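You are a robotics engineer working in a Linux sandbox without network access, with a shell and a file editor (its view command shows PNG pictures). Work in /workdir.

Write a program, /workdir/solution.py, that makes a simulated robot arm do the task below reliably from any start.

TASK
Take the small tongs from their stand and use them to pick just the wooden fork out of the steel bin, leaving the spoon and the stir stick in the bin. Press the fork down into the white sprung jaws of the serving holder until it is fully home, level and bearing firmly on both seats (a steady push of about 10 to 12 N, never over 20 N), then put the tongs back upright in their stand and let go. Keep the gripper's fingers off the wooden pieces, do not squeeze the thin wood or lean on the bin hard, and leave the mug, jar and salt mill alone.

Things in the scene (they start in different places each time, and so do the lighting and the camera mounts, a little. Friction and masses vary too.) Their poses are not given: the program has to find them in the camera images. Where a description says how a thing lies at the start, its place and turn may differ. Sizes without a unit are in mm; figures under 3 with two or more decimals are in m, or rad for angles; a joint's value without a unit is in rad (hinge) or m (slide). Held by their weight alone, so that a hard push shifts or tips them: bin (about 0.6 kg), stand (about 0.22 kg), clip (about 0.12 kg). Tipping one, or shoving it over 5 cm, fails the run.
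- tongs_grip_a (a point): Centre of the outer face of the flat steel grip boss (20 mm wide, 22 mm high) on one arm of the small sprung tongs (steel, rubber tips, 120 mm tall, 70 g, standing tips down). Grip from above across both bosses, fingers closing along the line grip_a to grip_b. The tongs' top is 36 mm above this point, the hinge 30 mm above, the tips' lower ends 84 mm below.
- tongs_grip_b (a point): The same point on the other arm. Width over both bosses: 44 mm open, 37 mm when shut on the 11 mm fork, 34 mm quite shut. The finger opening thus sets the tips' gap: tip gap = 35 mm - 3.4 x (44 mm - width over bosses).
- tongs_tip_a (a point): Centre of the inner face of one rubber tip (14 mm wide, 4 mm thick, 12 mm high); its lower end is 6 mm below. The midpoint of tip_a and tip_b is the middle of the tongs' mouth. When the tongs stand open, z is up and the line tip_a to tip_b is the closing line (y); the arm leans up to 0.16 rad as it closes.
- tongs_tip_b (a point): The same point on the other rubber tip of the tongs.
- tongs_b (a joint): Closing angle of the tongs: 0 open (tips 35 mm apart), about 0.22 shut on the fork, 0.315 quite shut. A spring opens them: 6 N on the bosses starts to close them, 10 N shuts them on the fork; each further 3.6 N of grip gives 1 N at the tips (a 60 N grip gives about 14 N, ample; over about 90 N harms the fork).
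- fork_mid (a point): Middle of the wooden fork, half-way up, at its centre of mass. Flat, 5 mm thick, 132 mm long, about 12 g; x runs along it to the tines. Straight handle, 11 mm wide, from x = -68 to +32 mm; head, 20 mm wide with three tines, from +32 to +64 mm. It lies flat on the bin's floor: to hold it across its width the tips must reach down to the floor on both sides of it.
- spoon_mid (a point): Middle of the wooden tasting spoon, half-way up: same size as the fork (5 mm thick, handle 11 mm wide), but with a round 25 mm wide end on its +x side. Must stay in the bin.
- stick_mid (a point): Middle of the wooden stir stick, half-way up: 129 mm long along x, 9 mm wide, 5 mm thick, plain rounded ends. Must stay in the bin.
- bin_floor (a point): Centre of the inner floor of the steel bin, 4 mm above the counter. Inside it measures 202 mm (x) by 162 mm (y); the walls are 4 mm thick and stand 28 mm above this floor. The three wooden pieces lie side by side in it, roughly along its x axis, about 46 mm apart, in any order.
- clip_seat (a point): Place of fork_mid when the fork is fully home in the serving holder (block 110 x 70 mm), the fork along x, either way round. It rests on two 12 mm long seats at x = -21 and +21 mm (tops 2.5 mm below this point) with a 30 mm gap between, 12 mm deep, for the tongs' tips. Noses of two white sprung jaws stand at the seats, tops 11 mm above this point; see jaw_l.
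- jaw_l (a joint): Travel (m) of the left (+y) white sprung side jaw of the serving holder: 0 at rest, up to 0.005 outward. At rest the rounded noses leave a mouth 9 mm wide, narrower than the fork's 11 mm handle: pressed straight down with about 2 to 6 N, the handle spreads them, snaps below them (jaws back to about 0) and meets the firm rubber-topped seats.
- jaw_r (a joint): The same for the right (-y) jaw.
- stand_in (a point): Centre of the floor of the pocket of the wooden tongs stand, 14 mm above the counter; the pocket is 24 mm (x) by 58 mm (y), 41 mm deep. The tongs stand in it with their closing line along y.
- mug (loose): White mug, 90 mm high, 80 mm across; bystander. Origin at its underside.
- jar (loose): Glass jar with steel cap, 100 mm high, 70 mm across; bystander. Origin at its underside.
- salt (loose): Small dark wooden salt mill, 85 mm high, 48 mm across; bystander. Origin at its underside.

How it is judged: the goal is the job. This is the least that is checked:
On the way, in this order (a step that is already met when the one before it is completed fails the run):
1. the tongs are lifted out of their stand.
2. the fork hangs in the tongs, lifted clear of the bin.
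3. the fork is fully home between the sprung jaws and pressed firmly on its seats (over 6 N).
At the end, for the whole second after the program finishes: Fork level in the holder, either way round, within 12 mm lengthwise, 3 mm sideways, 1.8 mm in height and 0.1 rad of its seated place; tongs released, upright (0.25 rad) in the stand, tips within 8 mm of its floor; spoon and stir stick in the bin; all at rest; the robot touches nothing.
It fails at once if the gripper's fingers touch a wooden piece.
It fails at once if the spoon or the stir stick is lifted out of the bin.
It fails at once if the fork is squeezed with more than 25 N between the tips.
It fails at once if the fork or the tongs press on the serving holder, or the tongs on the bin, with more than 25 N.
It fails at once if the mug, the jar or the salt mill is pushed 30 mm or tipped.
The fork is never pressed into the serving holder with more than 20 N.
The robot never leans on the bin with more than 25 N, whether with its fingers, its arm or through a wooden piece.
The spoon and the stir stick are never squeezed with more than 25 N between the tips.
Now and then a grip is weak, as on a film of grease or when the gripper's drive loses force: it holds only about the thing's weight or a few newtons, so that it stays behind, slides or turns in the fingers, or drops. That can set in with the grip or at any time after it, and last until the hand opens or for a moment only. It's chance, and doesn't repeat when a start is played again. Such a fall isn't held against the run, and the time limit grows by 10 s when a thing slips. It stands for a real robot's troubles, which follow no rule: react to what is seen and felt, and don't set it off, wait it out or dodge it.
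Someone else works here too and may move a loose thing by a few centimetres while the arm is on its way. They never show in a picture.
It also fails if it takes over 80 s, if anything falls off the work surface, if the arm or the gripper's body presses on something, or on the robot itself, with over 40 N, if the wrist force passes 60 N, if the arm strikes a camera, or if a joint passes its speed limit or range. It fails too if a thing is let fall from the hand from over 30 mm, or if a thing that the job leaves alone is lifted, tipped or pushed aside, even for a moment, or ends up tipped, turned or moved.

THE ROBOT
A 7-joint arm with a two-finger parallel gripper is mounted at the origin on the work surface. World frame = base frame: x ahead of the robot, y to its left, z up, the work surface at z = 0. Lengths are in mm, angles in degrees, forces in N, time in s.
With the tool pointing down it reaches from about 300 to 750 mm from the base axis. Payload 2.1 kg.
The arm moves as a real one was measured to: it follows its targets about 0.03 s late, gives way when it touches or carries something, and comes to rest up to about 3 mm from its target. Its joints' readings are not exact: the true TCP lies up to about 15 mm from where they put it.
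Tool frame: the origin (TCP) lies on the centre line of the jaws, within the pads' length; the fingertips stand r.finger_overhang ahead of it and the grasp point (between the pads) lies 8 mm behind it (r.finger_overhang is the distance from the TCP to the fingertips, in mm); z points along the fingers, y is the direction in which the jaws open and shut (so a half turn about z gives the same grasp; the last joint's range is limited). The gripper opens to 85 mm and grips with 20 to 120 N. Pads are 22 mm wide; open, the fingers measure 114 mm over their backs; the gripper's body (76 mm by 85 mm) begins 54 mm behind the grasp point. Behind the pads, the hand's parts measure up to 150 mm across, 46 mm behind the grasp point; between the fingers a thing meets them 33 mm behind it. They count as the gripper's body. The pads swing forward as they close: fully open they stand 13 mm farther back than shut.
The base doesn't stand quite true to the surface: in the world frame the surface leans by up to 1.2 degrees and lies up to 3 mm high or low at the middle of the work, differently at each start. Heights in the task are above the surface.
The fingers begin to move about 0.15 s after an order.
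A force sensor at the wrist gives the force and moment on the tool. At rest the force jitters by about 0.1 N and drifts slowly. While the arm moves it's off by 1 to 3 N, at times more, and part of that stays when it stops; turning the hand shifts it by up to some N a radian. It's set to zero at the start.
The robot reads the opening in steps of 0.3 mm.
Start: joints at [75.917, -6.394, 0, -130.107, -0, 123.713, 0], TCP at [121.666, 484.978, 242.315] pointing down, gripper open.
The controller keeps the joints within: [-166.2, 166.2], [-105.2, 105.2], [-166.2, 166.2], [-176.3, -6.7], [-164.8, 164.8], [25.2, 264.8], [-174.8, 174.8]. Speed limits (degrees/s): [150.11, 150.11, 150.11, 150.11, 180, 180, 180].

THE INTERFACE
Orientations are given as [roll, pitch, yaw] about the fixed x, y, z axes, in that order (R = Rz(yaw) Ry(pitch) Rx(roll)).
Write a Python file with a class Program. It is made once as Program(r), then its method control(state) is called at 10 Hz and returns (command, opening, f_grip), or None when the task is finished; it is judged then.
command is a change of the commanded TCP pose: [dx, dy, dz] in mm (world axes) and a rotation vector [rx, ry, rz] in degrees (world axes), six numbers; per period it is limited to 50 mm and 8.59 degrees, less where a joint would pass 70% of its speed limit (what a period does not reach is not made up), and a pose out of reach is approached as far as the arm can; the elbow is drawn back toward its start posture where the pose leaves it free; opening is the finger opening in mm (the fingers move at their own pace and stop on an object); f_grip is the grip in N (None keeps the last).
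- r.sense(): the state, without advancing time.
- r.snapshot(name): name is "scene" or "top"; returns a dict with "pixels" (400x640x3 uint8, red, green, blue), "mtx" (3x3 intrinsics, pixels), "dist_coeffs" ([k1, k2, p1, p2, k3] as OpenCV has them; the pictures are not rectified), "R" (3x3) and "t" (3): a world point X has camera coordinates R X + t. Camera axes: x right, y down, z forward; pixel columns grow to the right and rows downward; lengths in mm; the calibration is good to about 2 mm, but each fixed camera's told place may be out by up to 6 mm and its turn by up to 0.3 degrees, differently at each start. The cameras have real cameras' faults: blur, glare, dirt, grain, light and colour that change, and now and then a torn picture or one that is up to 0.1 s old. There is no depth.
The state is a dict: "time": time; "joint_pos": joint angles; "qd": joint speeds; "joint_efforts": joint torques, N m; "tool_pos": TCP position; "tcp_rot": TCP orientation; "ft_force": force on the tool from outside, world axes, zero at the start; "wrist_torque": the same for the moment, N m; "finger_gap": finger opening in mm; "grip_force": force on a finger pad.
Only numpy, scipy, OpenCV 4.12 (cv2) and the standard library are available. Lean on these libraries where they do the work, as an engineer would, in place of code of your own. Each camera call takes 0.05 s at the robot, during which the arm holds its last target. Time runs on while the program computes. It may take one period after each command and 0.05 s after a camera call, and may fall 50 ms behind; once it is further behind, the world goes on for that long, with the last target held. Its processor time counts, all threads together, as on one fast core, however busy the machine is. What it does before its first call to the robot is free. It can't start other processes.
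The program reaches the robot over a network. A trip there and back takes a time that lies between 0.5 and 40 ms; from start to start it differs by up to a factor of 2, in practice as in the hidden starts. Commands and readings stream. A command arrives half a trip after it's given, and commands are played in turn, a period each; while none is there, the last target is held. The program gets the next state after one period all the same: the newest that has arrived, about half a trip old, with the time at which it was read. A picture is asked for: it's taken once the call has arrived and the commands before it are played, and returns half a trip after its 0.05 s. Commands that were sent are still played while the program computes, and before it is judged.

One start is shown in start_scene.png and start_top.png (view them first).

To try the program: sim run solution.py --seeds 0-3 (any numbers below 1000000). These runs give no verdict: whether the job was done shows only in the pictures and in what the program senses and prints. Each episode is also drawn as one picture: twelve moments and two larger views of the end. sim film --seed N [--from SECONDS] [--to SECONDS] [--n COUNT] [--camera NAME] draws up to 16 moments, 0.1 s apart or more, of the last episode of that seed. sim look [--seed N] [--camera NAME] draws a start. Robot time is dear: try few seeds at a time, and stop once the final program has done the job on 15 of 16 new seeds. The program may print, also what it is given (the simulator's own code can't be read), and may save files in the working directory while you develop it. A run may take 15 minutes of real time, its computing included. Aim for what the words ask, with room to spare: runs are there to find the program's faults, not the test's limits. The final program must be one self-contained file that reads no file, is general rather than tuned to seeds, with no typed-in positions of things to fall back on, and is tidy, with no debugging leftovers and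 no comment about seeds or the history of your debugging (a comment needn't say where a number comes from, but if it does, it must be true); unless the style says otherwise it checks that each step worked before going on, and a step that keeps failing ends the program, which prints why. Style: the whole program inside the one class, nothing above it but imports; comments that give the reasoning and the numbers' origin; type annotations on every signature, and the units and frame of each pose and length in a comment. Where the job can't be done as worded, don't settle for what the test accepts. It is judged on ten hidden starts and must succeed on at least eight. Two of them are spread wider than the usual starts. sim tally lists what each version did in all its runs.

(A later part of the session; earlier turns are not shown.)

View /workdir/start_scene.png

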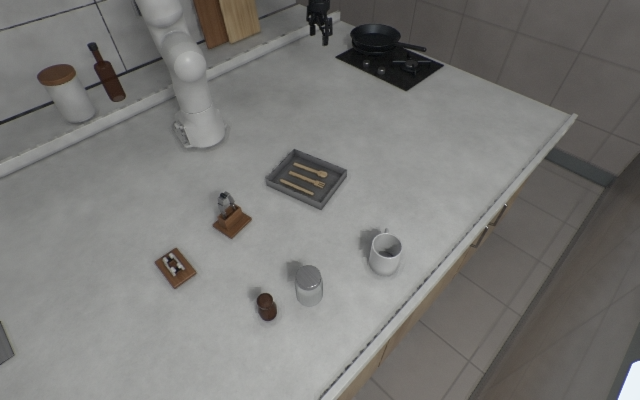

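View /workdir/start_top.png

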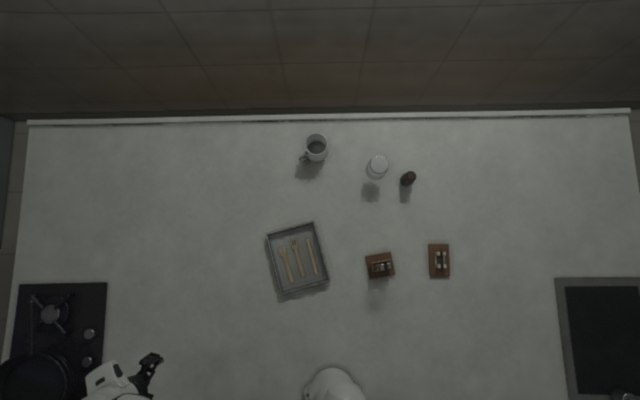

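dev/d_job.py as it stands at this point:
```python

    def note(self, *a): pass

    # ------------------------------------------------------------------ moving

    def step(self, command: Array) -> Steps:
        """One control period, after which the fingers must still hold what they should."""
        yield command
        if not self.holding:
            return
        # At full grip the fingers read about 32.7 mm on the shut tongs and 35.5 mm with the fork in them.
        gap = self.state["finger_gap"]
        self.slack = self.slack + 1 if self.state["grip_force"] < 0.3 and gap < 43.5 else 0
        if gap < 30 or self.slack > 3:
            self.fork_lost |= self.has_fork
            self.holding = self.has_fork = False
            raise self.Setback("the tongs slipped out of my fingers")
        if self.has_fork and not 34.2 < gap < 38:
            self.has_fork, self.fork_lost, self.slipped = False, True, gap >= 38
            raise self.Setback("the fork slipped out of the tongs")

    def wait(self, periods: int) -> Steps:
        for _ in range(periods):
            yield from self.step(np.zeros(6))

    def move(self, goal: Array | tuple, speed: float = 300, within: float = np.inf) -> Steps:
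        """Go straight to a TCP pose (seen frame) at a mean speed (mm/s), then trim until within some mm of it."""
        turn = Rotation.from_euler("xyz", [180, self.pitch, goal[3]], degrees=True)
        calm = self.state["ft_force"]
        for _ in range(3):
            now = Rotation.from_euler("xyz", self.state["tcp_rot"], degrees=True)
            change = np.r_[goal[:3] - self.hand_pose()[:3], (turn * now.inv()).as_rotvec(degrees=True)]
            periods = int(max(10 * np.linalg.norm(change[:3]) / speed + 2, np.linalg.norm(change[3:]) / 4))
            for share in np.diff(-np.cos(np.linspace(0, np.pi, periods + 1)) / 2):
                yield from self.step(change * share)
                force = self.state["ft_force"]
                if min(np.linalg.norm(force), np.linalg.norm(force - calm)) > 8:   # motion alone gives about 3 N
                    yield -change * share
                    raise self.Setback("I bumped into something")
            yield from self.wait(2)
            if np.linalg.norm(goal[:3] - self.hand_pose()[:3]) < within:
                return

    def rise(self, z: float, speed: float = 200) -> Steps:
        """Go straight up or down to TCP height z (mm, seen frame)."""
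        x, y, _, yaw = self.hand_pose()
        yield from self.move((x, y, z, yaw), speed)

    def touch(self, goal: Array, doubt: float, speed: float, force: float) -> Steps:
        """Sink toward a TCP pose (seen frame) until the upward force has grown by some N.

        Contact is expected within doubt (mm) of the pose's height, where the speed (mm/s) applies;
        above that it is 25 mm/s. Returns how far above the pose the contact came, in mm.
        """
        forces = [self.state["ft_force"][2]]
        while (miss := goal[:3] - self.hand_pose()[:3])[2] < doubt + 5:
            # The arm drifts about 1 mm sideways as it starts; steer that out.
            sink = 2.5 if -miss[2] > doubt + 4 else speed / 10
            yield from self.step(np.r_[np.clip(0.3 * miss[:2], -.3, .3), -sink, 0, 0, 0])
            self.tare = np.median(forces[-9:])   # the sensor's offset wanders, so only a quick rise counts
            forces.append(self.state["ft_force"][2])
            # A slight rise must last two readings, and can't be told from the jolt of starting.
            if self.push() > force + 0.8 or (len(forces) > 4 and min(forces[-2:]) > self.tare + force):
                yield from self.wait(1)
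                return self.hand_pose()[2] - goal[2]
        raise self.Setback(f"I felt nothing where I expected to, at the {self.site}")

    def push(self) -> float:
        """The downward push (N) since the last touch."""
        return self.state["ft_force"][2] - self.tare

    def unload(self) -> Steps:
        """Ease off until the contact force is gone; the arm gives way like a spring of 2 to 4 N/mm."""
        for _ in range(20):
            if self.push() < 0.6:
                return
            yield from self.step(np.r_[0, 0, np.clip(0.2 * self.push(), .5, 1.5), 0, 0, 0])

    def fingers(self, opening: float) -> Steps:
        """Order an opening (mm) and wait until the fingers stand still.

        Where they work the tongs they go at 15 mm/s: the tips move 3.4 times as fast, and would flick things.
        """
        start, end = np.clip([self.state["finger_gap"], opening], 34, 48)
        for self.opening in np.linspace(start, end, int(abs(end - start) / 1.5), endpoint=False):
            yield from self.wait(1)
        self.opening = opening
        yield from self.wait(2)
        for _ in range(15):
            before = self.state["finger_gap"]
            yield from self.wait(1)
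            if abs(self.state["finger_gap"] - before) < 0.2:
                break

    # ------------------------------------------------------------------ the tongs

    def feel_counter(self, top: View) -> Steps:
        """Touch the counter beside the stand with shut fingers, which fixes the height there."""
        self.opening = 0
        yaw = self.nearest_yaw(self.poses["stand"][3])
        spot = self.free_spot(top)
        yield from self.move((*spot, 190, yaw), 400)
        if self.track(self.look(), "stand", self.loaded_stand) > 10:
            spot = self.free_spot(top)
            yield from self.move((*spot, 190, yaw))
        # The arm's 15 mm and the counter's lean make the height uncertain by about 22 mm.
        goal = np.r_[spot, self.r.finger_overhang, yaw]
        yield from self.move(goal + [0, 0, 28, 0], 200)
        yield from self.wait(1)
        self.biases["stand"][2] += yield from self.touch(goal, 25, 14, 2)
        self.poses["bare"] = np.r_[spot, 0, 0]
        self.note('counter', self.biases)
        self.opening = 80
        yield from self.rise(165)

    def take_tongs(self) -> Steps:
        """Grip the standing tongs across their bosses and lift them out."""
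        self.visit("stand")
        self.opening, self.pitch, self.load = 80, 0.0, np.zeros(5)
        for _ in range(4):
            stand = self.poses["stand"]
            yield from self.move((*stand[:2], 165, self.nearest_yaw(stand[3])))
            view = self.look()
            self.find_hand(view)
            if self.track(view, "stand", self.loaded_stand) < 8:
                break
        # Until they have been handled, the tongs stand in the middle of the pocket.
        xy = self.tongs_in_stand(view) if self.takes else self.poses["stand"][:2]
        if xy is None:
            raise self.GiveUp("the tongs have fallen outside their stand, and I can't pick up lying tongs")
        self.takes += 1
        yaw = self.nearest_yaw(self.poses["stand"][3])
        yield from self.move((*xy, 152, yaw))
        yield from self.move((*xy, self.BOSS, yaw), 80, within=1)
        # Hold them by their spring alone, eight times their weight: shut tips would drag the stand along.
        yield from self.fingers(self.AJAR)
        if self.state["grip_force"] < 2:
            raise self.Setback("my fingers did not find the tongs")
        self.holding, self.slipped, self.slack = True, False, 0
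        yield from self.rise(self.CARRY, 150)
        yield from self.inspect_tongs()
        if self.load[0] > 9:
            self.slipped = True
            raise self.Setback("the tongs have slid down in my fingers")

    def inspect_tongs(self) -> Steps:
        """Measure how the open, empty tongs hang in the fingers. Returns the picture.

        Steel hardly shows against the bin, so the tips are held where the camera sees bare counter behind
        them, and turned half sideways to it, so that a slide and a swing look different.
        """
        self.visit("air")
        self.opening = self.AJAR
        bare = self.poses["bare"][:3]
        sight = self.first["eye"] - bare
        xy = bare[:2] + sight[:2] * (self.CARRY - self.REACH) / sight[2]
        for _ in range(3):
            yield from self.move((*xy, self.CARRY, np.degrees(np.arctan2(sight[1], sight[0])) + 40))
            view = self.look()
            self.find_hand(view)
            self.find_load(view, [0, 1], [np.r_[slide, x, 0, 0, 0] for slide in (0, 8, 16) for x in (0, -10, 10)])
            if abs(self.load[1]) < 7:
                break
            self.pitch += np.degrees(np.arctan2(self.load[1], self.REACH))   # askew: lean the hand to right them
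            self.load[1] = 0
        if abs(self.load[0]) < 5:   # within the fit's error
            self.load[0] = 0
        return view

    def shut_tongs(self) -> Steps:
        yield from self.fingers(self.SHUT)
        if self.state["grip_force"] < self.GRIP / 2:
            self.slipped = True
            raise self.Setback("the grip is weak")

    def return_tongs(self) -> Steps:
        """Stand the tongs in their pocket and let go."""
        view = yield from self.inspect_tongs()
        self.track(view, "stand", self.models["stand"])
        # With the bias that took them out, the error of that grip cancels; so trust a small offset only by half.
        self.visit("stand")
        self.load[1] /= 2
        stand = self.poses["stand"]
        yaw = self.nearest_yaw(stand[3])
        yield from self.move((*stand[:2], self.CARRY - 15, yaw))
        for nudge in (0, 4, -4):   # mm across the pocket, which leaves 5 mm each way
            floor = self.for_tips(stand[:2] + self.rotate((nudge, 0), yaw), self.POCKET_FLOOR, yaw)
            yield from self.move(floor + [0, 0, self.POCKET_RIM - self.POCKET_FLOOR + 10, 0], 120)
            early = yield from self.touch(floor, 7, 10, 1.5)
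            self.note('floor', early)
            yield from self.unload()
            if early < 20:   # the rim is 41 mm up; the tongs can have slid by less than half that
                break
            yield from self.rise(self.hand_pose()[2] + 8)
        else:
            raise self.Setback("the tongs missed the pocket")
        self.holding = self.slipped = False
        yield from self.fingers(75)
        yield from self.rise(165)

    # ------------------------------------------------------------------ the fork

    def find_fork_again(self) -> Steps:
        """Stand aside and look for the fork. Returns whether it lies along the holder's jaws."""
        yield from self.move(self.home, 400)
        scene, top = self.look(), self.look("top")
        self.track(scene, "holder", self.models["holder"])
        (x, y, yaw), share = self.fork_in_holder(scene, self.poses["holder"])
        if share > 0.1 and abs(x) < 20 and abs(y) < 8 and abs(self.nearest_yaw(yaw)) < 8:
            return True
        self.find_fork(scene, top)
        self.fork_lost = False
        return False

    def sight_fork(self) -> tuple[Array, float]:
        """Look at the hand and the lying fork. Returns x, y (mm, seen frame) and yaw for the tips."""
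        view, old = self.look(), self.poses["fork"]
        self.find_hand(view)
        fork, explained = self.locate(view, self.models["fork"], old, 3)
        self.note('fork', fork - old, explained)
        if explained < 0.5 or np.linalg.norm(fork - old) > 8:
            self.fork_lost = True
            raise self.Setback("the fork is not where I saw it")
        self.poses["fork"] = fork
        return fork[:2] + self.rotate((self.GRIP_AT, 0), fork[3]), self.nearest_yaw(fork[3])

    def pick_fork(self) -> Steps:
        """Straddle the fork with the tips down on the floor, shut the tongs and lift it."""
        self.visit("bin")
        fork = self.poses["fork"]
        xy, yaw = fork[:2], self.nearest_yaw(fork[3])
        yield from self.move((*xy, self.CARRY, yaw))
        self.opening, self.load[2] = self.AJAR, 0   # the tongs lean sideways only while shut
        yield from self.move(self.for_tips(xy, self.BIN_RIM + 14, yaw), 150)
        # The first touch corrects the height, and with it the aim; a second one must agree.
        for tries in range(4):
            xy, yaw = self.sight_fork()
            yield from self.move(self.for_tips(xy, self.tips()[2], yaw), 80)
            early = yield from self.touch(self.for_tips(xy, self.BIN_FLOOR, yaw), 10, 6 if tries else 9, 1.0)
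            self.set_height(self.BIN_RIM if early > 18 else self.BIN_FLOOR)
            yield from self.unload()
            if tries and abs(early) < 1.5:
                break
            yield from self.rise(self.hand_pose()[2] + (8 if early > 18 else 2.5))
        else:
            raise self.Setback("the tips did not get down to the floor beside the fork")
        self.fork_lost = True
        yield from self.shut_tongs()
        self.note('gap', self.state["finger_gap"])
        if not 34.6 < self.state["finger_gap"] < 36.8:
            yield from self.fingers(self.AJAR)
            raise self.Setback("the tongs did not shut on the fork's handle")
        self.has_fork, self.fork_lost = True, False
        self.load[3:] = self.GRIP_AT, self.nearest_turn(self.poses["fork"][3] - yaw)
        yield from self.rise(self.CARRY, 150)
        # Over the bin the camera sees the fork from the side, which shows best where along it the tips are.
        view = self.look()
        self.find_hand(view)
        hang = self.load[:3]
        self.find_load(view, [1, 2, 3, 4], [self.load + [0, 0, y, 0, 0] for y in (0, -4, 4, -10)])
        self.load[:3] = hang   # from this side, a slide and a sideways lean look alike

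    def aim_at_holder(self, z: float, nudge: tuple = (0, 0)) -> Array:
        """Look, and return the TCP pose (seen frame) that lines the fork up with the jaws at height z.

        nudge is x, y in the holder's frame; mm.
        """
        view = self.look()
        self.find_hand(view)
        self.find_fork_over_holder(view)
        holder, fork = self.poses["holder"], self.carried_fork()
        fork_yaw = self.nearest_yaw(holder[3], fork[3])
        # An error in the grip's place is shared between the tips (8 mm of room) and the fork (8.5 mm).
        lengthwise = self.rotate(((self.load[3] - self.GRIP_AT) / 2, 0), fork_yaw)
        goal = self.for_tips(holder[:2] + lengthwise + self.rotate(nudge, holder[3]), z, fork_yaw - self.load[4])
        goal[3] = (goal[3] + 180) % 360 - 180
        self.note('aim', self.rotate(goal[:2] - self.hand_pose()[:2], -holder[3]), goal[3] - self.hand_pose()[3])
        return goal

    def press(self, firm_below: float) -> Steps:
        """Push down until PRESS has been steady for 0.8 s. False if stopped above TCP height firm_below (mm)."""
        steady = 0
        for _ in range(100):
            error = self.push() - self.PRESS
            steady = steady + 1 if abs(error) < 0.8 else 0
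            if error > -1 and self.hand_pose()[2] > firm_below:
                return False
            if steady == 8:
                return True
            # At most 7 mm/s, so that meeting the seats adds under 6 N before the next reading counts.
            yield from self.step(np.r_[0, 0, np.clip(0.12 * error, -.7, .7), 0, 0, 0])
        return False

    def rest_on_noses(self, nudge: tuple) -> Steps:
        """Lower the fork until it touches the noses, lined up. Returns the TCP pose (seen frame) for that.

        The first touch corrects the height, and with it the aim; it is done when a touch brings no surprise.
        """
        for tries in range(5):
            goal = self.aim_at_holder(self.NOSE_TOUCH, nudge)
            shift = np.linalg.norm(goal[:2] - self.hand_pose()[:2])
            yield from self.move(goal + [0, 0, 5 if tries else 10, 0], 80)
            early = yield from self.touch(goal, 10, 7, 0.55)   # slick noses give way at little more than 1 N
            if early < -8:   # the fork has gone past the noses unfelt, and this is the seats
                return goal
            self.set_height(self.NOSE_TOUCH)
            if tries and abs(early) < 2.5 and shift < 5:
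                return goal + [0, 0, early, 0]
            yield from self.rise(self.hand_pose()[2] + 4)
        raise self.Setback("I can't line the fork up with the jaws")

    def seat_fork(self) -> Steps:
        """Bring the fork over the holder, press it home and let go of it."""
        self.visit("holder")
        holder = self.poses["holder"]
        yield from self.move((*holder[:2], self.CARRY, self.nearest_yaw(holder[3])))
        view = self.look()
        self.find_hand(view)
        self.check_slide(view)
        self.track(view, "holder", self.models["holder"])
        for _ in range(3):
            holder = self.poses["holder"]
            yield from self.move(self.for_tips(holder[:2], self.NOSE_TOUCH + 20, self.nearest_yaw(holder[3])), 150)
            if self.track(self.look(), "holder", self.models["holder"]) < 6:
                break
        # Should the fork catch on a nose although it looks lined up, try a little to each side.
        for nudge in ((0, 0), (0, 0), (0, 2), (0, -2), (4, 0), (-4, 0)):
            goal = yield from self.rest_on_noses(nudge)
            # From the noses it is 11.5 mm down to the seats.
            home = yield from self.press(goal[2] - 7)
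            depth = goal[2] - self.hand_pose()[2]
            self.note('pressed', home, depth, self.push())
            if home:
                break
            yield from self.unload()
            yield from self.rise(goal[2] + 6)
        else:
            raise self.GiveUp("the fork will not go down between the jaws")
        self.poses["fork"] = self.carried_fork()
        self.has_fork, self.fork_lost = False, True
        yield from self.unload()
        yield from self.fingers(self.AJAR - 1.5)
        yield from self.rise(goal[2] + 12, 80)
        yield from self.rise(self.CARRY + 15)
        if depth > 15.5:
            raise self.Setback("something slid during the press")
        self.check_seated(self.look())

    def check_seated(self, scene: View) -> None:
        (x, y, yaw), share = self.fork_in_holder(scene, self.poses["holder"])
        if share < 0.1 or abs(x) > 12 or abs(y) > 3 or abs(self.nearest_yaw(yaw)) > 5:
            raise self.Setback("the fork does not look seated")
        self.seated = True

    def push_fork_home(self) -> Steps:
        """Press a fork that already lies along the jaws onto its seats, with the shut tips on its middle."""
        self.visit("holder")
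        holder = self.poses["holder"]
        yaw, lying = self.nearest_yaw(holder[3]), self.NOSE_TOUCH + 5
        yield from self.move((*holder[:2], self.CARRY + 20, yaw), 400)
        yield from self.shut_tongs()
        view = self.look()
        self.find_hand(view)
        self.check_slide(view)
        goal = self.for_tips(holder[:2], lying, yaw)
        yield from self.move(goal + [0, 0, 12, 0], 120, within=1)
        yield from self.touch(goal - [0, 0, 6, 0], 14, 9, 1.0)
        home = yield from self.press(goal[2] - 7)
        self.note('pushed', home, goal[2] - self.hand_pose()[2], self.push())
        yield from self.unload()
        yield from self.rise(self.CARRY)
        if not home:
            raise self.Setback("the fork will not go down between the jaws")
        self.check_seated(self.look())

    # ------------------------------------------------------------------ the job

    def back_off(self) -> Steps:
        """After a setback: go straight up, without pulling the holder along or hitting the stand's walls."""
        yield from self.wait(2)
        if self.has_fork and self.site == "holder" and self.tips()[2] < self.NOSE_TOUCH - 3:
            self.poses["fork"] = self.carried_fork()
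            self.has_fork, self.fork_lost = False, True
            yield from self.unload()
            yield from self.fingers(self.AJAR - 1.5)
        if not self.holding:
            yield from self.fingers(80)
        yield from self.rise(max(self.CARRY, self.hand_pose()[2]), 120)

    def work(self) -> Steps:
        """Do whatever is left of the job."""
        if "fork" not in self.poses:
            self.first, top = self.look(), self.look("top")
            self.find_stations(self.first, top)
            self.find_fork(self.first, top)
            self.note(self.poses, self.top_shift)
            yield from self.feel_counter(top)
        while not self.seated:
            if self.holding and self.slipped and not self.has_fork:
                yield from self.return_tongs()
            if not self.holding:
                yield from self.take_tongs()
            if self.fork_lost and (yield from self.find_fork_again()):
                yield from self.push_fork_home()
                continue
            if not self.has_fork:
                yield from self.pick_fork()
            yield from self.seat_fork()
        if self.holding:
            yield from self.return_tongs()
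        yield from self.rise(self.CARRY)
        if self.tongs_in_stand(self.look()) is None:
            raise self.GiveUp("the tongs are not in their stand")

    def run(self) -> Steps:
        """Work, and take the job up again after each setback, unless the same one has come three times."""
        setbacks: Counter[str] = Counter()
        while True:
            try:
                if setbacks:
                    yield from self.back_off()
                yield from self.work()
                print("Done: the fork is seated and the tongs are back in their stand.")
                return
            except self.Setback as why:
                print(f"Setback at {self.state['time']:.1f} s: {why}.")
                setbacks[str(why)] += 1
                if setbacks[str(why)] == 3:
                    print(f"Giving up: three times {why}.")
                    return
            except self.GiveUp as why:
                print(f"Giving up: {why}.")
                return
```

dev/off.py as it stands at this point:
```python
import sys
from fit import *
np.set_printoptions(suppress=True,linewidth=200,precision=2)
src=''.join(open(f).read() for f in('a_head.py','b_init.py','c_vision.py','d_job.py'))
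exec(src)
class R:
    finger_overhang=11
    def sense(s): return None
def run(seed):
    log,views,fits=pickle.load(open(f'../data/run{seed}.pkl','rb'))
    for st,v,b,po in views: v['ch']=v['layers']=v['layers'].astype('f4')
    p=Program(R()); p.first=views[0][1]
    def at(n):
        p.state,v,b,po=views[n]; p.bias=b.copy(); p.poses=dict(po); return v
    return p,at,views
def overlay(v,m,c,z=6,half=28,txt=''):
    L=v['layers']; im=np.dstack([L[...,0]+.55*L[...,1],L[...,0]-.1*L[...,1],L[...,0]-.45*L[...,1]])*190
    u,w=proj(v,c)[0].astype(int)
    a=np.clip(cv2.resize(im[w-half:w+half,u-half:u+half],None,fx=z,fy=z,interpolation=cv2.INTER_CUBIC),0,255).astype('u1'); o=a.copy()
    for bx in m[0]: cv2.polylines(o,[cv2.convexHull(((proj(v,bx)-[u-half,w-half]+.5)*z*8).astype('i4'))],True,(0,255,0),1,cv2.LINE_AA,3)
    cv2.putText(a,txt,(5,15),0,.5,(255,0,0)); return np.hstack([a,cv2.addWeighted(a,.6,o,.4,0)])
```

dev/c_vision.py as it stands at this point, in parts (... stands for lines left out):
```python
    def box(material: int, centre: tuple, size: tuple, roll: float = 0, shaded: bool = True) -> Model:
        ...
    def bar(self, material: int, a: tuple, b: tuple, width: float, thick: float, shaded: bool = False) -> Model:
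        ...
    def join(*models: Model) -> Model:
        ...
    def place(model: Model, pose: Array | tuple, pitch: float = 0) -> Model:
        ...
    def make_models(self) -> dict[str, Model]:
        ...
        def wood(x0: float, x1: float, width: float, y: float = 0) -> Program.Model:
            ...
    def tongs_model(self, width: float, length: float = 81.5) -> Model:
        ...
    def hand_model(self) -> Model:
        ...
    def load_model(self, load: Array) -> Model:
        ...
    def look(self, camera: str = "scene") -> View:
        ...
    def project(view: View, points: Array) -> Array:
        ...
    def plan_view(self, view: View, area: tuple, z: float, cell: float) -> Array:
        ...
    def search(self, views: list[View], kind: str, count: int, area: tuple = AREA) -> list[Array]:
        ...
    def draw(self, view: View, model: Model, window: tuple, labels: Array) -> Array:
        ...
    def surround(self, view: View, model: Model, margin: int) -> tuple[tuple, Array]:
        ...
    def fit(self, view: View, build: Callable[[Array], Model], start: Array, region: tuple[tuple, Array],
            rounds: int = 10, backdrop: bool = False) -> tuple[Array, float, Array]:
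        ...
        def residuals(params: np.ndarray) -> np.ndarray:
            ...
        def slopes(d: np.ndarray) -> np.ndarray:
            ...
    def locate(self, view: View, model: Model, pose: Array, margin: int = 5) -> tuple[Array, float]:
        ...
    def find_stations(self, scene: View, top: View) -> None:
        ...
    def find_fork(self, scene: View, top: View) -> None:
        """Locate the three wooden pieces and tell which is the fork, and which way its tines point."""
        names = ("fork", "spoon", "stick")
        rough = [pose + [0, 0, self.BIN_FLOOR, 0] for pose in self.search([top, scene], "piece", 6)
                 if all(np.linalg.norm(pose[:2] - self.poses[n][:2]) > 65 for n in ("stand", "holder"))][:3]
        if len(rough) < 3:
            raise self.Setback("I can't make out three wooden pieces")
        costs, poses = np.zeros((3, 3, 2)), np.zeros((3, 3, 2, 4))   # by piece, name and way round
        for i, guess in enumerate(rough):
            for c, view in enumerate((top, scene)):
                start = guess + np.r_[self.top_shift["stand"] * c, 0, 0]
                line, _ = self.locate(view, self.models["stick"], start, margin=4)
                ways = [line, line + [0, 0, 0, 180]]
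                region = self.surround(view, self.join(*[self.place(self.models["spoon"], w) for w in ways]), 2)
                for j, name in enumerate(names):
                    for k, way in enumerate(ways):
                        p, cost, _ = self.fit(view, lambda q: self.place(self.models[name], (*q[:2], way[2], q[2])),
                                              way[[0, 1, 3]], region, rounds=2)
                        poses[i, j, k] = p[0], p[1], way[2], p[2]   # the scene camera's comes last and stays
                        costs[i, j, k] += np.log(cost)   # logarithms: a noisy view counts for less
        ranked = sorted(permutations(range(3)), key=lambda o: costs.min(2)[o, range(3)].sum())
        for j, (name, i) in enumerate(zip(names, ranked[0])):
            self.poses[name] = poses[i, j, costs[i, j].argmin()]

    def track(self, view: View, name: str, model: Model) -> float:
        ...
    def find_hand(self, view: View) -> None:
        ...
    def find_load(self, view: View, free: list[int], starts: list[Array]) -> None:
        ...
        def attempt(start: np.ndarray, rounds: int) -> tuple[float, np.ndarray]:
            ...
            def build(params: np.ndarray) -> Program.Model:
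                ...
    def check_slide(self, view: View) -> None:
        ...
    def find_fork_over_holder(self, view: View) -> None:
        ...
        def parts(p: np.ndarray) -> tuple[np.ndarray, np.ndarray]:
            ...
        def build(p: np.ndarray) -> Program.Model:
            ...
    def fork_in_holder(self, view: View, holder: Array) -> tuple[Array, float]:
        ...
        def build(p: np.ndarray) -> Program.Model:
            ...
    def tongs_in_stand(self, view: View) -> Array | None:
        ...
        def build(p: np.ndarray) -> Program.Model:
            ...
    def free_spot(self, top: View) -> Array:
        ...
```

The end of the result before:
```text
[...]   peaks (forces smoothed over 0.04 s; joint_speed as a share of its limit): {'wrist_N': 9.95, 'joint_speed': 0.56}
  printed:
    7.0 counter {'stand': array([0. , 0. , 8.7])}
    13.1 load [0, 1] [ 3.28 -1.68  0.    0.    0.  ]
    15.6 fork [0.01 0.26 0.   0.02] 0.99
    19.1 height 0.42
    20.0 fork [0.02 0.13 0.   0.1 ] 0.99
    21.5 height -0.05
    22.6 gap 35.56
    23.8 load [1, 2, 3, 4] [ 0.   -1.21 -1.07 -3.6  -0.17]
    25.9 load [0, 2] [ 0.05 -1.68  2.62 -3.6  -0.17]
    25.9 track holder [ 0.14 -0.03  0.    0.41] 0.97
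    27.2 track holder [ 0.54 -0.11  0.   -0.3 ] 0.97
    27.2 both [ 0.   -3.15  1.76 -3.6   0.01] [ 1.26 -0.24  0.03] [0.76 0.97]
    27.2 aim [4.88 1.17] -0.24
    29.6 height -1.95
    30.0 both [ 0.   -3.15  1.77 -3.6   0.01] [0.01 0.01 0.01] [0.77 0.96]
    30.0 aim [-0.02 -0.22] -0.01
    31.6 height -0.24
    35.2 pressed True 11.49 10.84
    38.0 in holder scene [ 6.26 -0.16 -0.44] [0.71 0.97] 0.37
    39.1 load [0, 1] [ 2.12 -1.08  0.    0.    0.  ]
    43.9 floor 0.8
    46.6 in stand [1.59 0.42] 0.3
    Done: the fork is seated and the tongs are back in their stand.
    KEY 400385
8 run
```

```bash
cd /workdir/dev; python3 - <<'E'
s=open('d_job.py').read()
s=s.replace("self.touch(goal, 25, 14, 2)","self.touch(goal, 25, 11, 1.2)").replace("self.press(goal[2] - 7)\n            depth","self.press(goal[2] - 6)\n            depth")
open('d_job.py','w').write(s)
s=open('c_vision.py').read()
s=s.replace('''            self.poses[name] = poses[i, j, costs[i, j].argmin()]
''','''            self.poses[name] = poses[i, j, costs[i, j].argmin()]
        self.poses["fork"], _ = self.locate(scene, self.models["fork"], self.poses["fork"], 3)
''')
open('c_vision.py','w').write(s)
E
cat > z_fault.py <<'E'
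_D=Program
class Program(_D):
    on=None; done=False
    def control(s,st):
        c=super().control(st)
        if c is None: return c
        cmd,op,f=c; t=st['time']; z=s.hand_pose()[2]
        if not s.done and s.on is None:
            trig={'behind':s.holding,'carry':s.has_fork and s.site=='holder' and s.hand_pose()[1]<s.poses['stand'][1]+70,
              'lift':s.has_fork and z>125,'nose':s.has_fork and s.site=='holder' and z<120.5,'over':s.has_fork and s.site=='holder' and z<150,
              'press':s.has_fork and s.site=='holder' and s.push()>5,'moved':t>7.5,'slide':s.holding and z>100,'drop':s.holding and z>125}[MODE] if 'stand' in s.poses else False
            if trig: s.on=t; print('FAULT',MODE,t)
        if s.on is not None and not s.done:
            if MODE=='moved':
                s.poses['stand']=s.poses['stand']+[22,-20,0,5]; s.poses['fork']=s.poses['fork']+[10,25,0,0]; s.done=True
            elif op>60: s.done=True
            elif MODE in('behind','drop'): op=46
            elif MODE=='slide':
                op=46; s.done=t>s.on+.05
            else: op=max(op,43.3)
        return cmd,op,f
E
cat > gf.sh <<'E'
cd /workdir/dev; cat a_head.py b_init.py c_vision.py d_job.py > core.py
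for a in "$@"; do m=${a%:*}; s=${a#*:}; (cat core.py z_dbg.py; echo "MODE='$m'"; cat z_fault.py) > f_$m.py
 (cd ..; sim run dev/f_$m.py --seeds $s > data/run$s.txt; k=$(grep -o 'KEY [0-9]*' data/run$s.txt | cut -c5-); mv data/r$k.pkl data/run$s.pkl; grep -v "0.0 {\| hand \|track \|both\| aim " data/run$s.txt)
done
E
bash gf.sh behind:30 carry:31 nose:32 press:33 moved:34 drop:35 lift:36
```

```text
seed 30: ran (64.26 s, 3.78 s of it while the program computed)
  peaks (forces smoothed over 0.04 s; joint_speed as a share of its limit): {'wrist_N': 10.25, 'joint_speed': 0.74}
  printed:
    7.7 counter {'stand': array([0.  , 0.  , 1.56])}
    FAULT behind 11.725
    13.5 load [0, 1] [ 16.73 -11.44   0.     0.     0.  ]
    14.3 load [0, 1] [16.73 11.81  0.    0.    0.  ]
    15.0 load [0, 1] [18.6  -9.98  0.    0.    0.  ]
    Setback at 15.0 s: the tongs have slid down in my fingers.
    16.4 load [0, 1] [ 17.33 -12.78   0.     0.     0.  ]
    17.2 load [0, 1] [13.95 -8.28  0.    0.    0.  ]
    18.1 load [0, 1] [ 10.99 -16.35   0.     0.     0.  ]
    22.0 floor 8.51
    24.5 in stand [0.6  2.57] 0.42
    28.9 load [0, 1] [1.55 2.43 0.   0.   0.  ]
    31.8 fork [0. 0. 0. 0.] 0.97
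    35.1 height 0.79
    36.0 fork [-2.02 -0.09  0.    0.4 ] 0.95
    37.5 height -0.01
    38.7 gap 35.56
    39.9 load [1, 2, 3, 4] [ 0.    5.79 -3.09 -2.55  1.15]
    42.3 load [0, 2] [ 1.93  2.43  1.05 -2.55  1.15]
    46.1 height -1.6
    48.0 height -1.18
    51.5 pressed True 13.11 10.85
    54.3 in holder scene [ 2.2  -0.16  0.11] [0.81 0.97] 0.34
    55.3 load [0, 1] [2.68 1.89 0.   0.   0.  ]
    60.0 floor 0.89
    62.7 in stand [-0.21 -0.02] 0.42
    Done: the fork is seated and the tongs are back in their stand.
    KEY 429655
seed 30 drawn, picture: /workdir/pics/film_44_30.png
1 run
seed 31: stopped at 80.00 s: out of time (80.0 s, 5.05 s of it while the program computed)
  peaks (forces smoothed over 0.04 s; joint_speed as a share of its limit): {'wrist_N': 18.38, 'joint_speed': 0.7}; upsets: ['clip was moved 18 mm at 44.8 s']
  printed:
    8.1 counter {'stand': array([ 0.  ,  0.  , -1.33])}
    14.2 load [0, 1] [-0.85  3.35  0.    0.    0.  ]
    16.6 fork [ 0.42 -0.21  0.    0.17] 0.97
    19.4 height -5.66
    20.3 fork [-0.31  0.13  0.   -0.16] 0.98
    21.8 height -0.11
    22.9 gap 35.56
    24.1 load [1, 2, 3, 4] [ 0.    1.06 -1.37 -3.99 -0.49]
    FAULT carry 25.0833
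    Setback at 25.3 s: the fork slipped out of the tongs.
    26.6 load [0, 1] [-1.02  4.82  0.    0.    0.  ]
    31.1 floor 1.21
    33.5 in stand [-2.85  0.07] 0.51
    38.2 load [0, 1] [-1.25  5.15  0.    0.    0.  ]
    40.6 in holder scene [-0.39 -1.07 -2.01] [0.77 0.92] -0.37
    45.3 fork [-0.01 -0.    0.    0.01] 0.88
    49.4 height 7.22
    50.4 fork [ 0.05 -0.09  0.   -1.51] 0.88
    52.0 height 0.09
    53.2 gap 34.16
    Setback at 54.1 s: the tongs did not shut on the fork's handle.
    57.9 in holder scene [-0.67 -1.   -0.01] [0.79 0.94] -0.34
    62.7 fork [-0.21  0.05  0.    0.59] 0.88
    65.9 height 0.03
    66.8 fork [ 2.   -0.64  0.   -1.03] 0.86
    68.3 height -0.06
    69.4 gap 34.16
    Setback at 70.3 s: the tongs did not shut on the fork's handle.
    74.1 in holder scene [-0.43 -1.72 -0.21] [0.79 0.94] -0.34
    78.8 fork [0. 0. 0. 0.] 0.83
seed 31 drawn, picture: /workdir/pics/film_45_31.png
1 run
seed 32: ran (68.48 s, 2.88 s of it while the program computed)
  peaks (forces smoothed over 0.04 s; joint_speed as a share of its limit): {'wrist_N': 10.53, 'joint_speed': 0.5}
  printed:
    7.0 counter {'stand': array([0. , 0. , 4.6])}
    12.9 load [0, 1] [ 0.01 -0.    0.    0.    0.  ]
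    15.7 fork [0.01 0.   0.   0.  ] 0.98
    18.7 height -2.39
    19.6 fork [0. 0. 0. 0.] 0.97
    21.1 height 0.03
    22.4 gap 35.56
    23.6 load [1, 2, 3, 4] [ 0.    1.71 -2.26 -3.38 -0.08]
    26.0 load [0, 2] [ 1.   -0.    0.14 -3.38 -0.08]
    29.4 height -3.57
    FAULT nose 29.3667
    Setback at 29.6 s: the fork slipped out of the tongs.
    31.9 load [0, 1] [0.55 0.42 0.   0.   0.  ]
    36.5 floor 0.85
    38.9 in stand [-0.69  0.16] 0.22
    43.5 load [0, 1] [1.39 0.65 0.   0.   0.  ]
    46.1 in holder scene [-3.84 -0.5  -0.46] [0.75 0.95] 0.29
    49.9 load [0, 2] [ 0.82  0.65 -2.07  0.    0.  ]
    56.7 pushed True 12.97 10.91
    58.4 in holder scene [ 0.1  -0.02 -0.25] [0.61 0.95] 0.22
    59.6 load [0, 1] [1.11 0.99 0.   0.   0.  ]
    64.2 floor 0.19
    66.9 in stand [-0.14 -1.04] 0.23
    Done: the fork is seated and the tongs are back in their stand.
    KEY 438536
seed 32 drawn, picture: /workdir/pics/film_46_32.png
1 run
seed 33: ran (72.61 s, 3.58 s of it while the program computed)
  peaks (forces smoothed over 0.04 s; joint_speed as a share of its limit): {'wrist_N': 10.58, 'joint_speed': 0.57}; upsets: ['clip was moved 18 mm at 26.1 s']
  printed:
    7.1 counter {'stand': array([0.  , 0.  , 7.09])}
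    13.4 load [0, 1] [ 2.1  -0.37  0.    0.    0.  ]
    16.1 fork [ 0.81 -0.33  0.   -0.2 ] 0.98
    19.4 height -0.14
    20.3 fork [-0.04 -0.13  0.   -0.04] 0.95
    21.8 height -0.04
    23.0 gap 35.56
    24.2 load [1, 2, 3, 4] [ 0.    0.19 -2.95 -1.86  0.23]
    26.6 load [0, 2] [ 2.6  -0.37  3.44 -1.86  0.23]
    30.7 height -2.52
    32.8 height 0.25
    FAULT press 34.675
    Setback at 34.9 s: the fork slipped out of the tongs.
    37.3 load [0, 1] [1.09 0.08 0.   0.   0.  ]
    42.0 floor 0.67
    44.5 in stand [ 1.65 -0.01] 0.38
    48.9 load [0, 1] [2.11 0.15 0.   0.   0.  ]
    51.4 in holder scene [ 0.86  0.25 -0.39] [0.82 0.95] 0.46
    54.9 load [0, 2] [0.49 0.15 2.56 0.   0.  ]
    60.9 pushed True 11.88 11.17
    62.5 in holder scene [ 1.44 -0.11 -0.22] [0.82 0.95] 0.45
    63.7 load [0, 1] [ 2.02 -0.13  0.    0.    0.  ]
    68.5 floor 1.1
    71.1 in stand [0.84 0.02] 0.39
    Done: the fork is seated and the tongs are back in their stand.
    KEY 447812
seed 33 drawn, picture: /workdir/pics/film_47_33.png
1 run
seed 34: ran (58.13 s, 3.3 s of it while the program computed)
  peaks (forces smoothed over 0.04 s; joint_speed as a share of its limit): {'wrist_N': 10.41, 'joint_speed': 0.5}
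  printed:
    7.5 counter {'stand': array([0.  , 0.  , 2.75])}
    FAULT moved 7.525
    14.8 load [0, 1] [3.91 0.84 0.   0.   0.  ]
    17.7 fork [10.9   4.32  0.    2.79] 0.27
    Setback at 17.7 s: the fork is not where I saw it.
    21.0 in holder scene [ 1.61 -0.54 -0.8 ] [0.79 0.95] -0.65
    24.8 fork [ 0. -0.  0.  0.] 0.98
    27.9 height -2.51
    28.9 fork [0.01 0.01 0.   0.  ] 0.97
    30.4 height -0.15
    31.5 gap 35.56
    32.7 load [1, 2, 3, 4] [ 0.    1.89 -4.12 -1.73 -0.  ]
    35.3 load [0, 2] [ 4.63  0.84 -0.37 -1.73 -0.  ]
    39.0 height -1.98
    41.2 height 0.75
    44.7 pressed True 10.32 10.88
    47.5 in holder scene [ 7.26 -0.91 -0.42] [0.79 0.98] 0.42
    48.8 load [0, 1] [4.04 0.6  0.   0.   0.  ]
    53.9 floor 0.86
    56.6 in stand [0.94 0.  ] 0.5
    Done: the fork is seated and the tongs are back in their stand.
    KEY 423897
seed 34 drawn, picture: /workdir/pics/film_48_34.png
1 run
seed 35: ran (46.78 s, 2.98 s of it while the program computed)
  peaks (forces smoothed over 0.04 s; joint_speed as a share of its limit): {'wrist_N': 6.45, 'joint_speed': 0.59}; upsets: ['clip was moved 22 mm at 3.0 s']
  printed:
    7.0 counter {'stand': array([0.  , 0.  , 6.12])}
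    FAULT drop 11.725
    12.9 load [0, 1] [15.99  8.02  0.    0.    0.  ]
    13.8 load [0, 1] [-1.85 12.72  0.    0.    0.  ]
    14.6 load [0, 1] [ 16.43 -10.88   0.     0.     0.  ]
    Setback at 14.6 s: the tongs have slid down in my fingers.
    15.9 load [0, 1] [16. 10.  0.  0.  0.]
    16.6 load [0, 1] [  8.01 -10.01   0.     0.     0.  ]
    17.3 load [0, 1] [ 1.54 13.49  0.    0.    0.  ]
    19.8 floor 35.14
    22.0 floor 34.4
    24.1 floor 36.88
    Setback at 25.1 s: the tongs missed the pocket.
    26.7 load [0, 1] [ 16.08 -10.09   0.     0.     0.  ]
    27.4 load [0, 1] [3.1  0.08 0.   0.   0.  ]
    30.2 floor 34.15
    32.4 floor 34.36
    34.6 floor 34.73
    Setback at 35.6 s: the tongs missed the pocket.
    37.3 load [0, 1] [ 1.64 -3.13  0.    0.    0.  ]
    40.1 floor 34.0
    42.3 floor 34.3
    44.5 floor 34.71
    Setback at 45.5 s: the tongs missed the pocket.
    Giving up: three times the tongs missed the pocket.
    KEY 452084
seed 35 drawn, picture: /workdir/pics/film_49_35.png
1 run
seed 36: ran (75.26 s, 4.11 s of it while the program computed)
  peaks (forces smoothed over 0.04 s; joint_speed as a share of its limit): {'wrist_N': 10.7, 'joint_speed': 0.49}
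  printed:
    6.8 counter {'stand': array([0.  , 0.  , 9.53])}
    12.7 load [0, 1] [-0.37 -1.43  0.    0.    0.  ]
    15.0 fork [ 0.26 -0.03  0.    0.03] 0.99
    18.4 height 0.07
    19.2 fork [-0.08  0.14  0.   -0.06] 0.99
    20.5 height -0.07
    21.5 gap 35.56
    FAULT lift 22.0417
    Setback at 22.2 s: the fork slipped out of the tongs.
    24.0 load [0, 1] [0.02 0.   0.   0.   0.  ]
    28.6 floor 0.75
    31.1 in stand [0.25 0.44] 0.34
    35.6 load [0, 1] [ 0.45 -0.83  0.    0.    0.  ]
    38.3 in holder scene [-1.89 -0.56 -2.23] [0.82 0.94] -0.4
    42.4 fork [ 0.02 -0.01  0.   -0.04] 0.99
    45.9 height 0.85
    46.9 fork [0. 0. 0. 0.] 0.99
    48.3 height -0.18
    49.4 gap 35.56
    50.6 load [1, 2, 3, 4] [ 0.   -2.09 -2.34 -4.23 -1.85]
    52.8 load [0, 2] [-1.45 -0.83  0.79 -4.23 -1.85]
    56.6 height -1.2
    62.2 pressed True 11.02 10.82
    65.0 in holder scene [ 2.67 -0.29  0.07] [0.88 0.97] 0.41
    66.2 load [0, 1] [ 0.56 -0.72  0.    0.    0.  ]
    71.0 floor -0.14
    73.7 in stand [0.56 0.15] 0.29
    Done: the fork is seated and the tongs are back in their stand.
    KEY 430652
seed 36 drawn, picture: /workdir/pics/film_50_36.png
1 run
mv: cannot stat 'data/r.pkl': No such file or directory
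```

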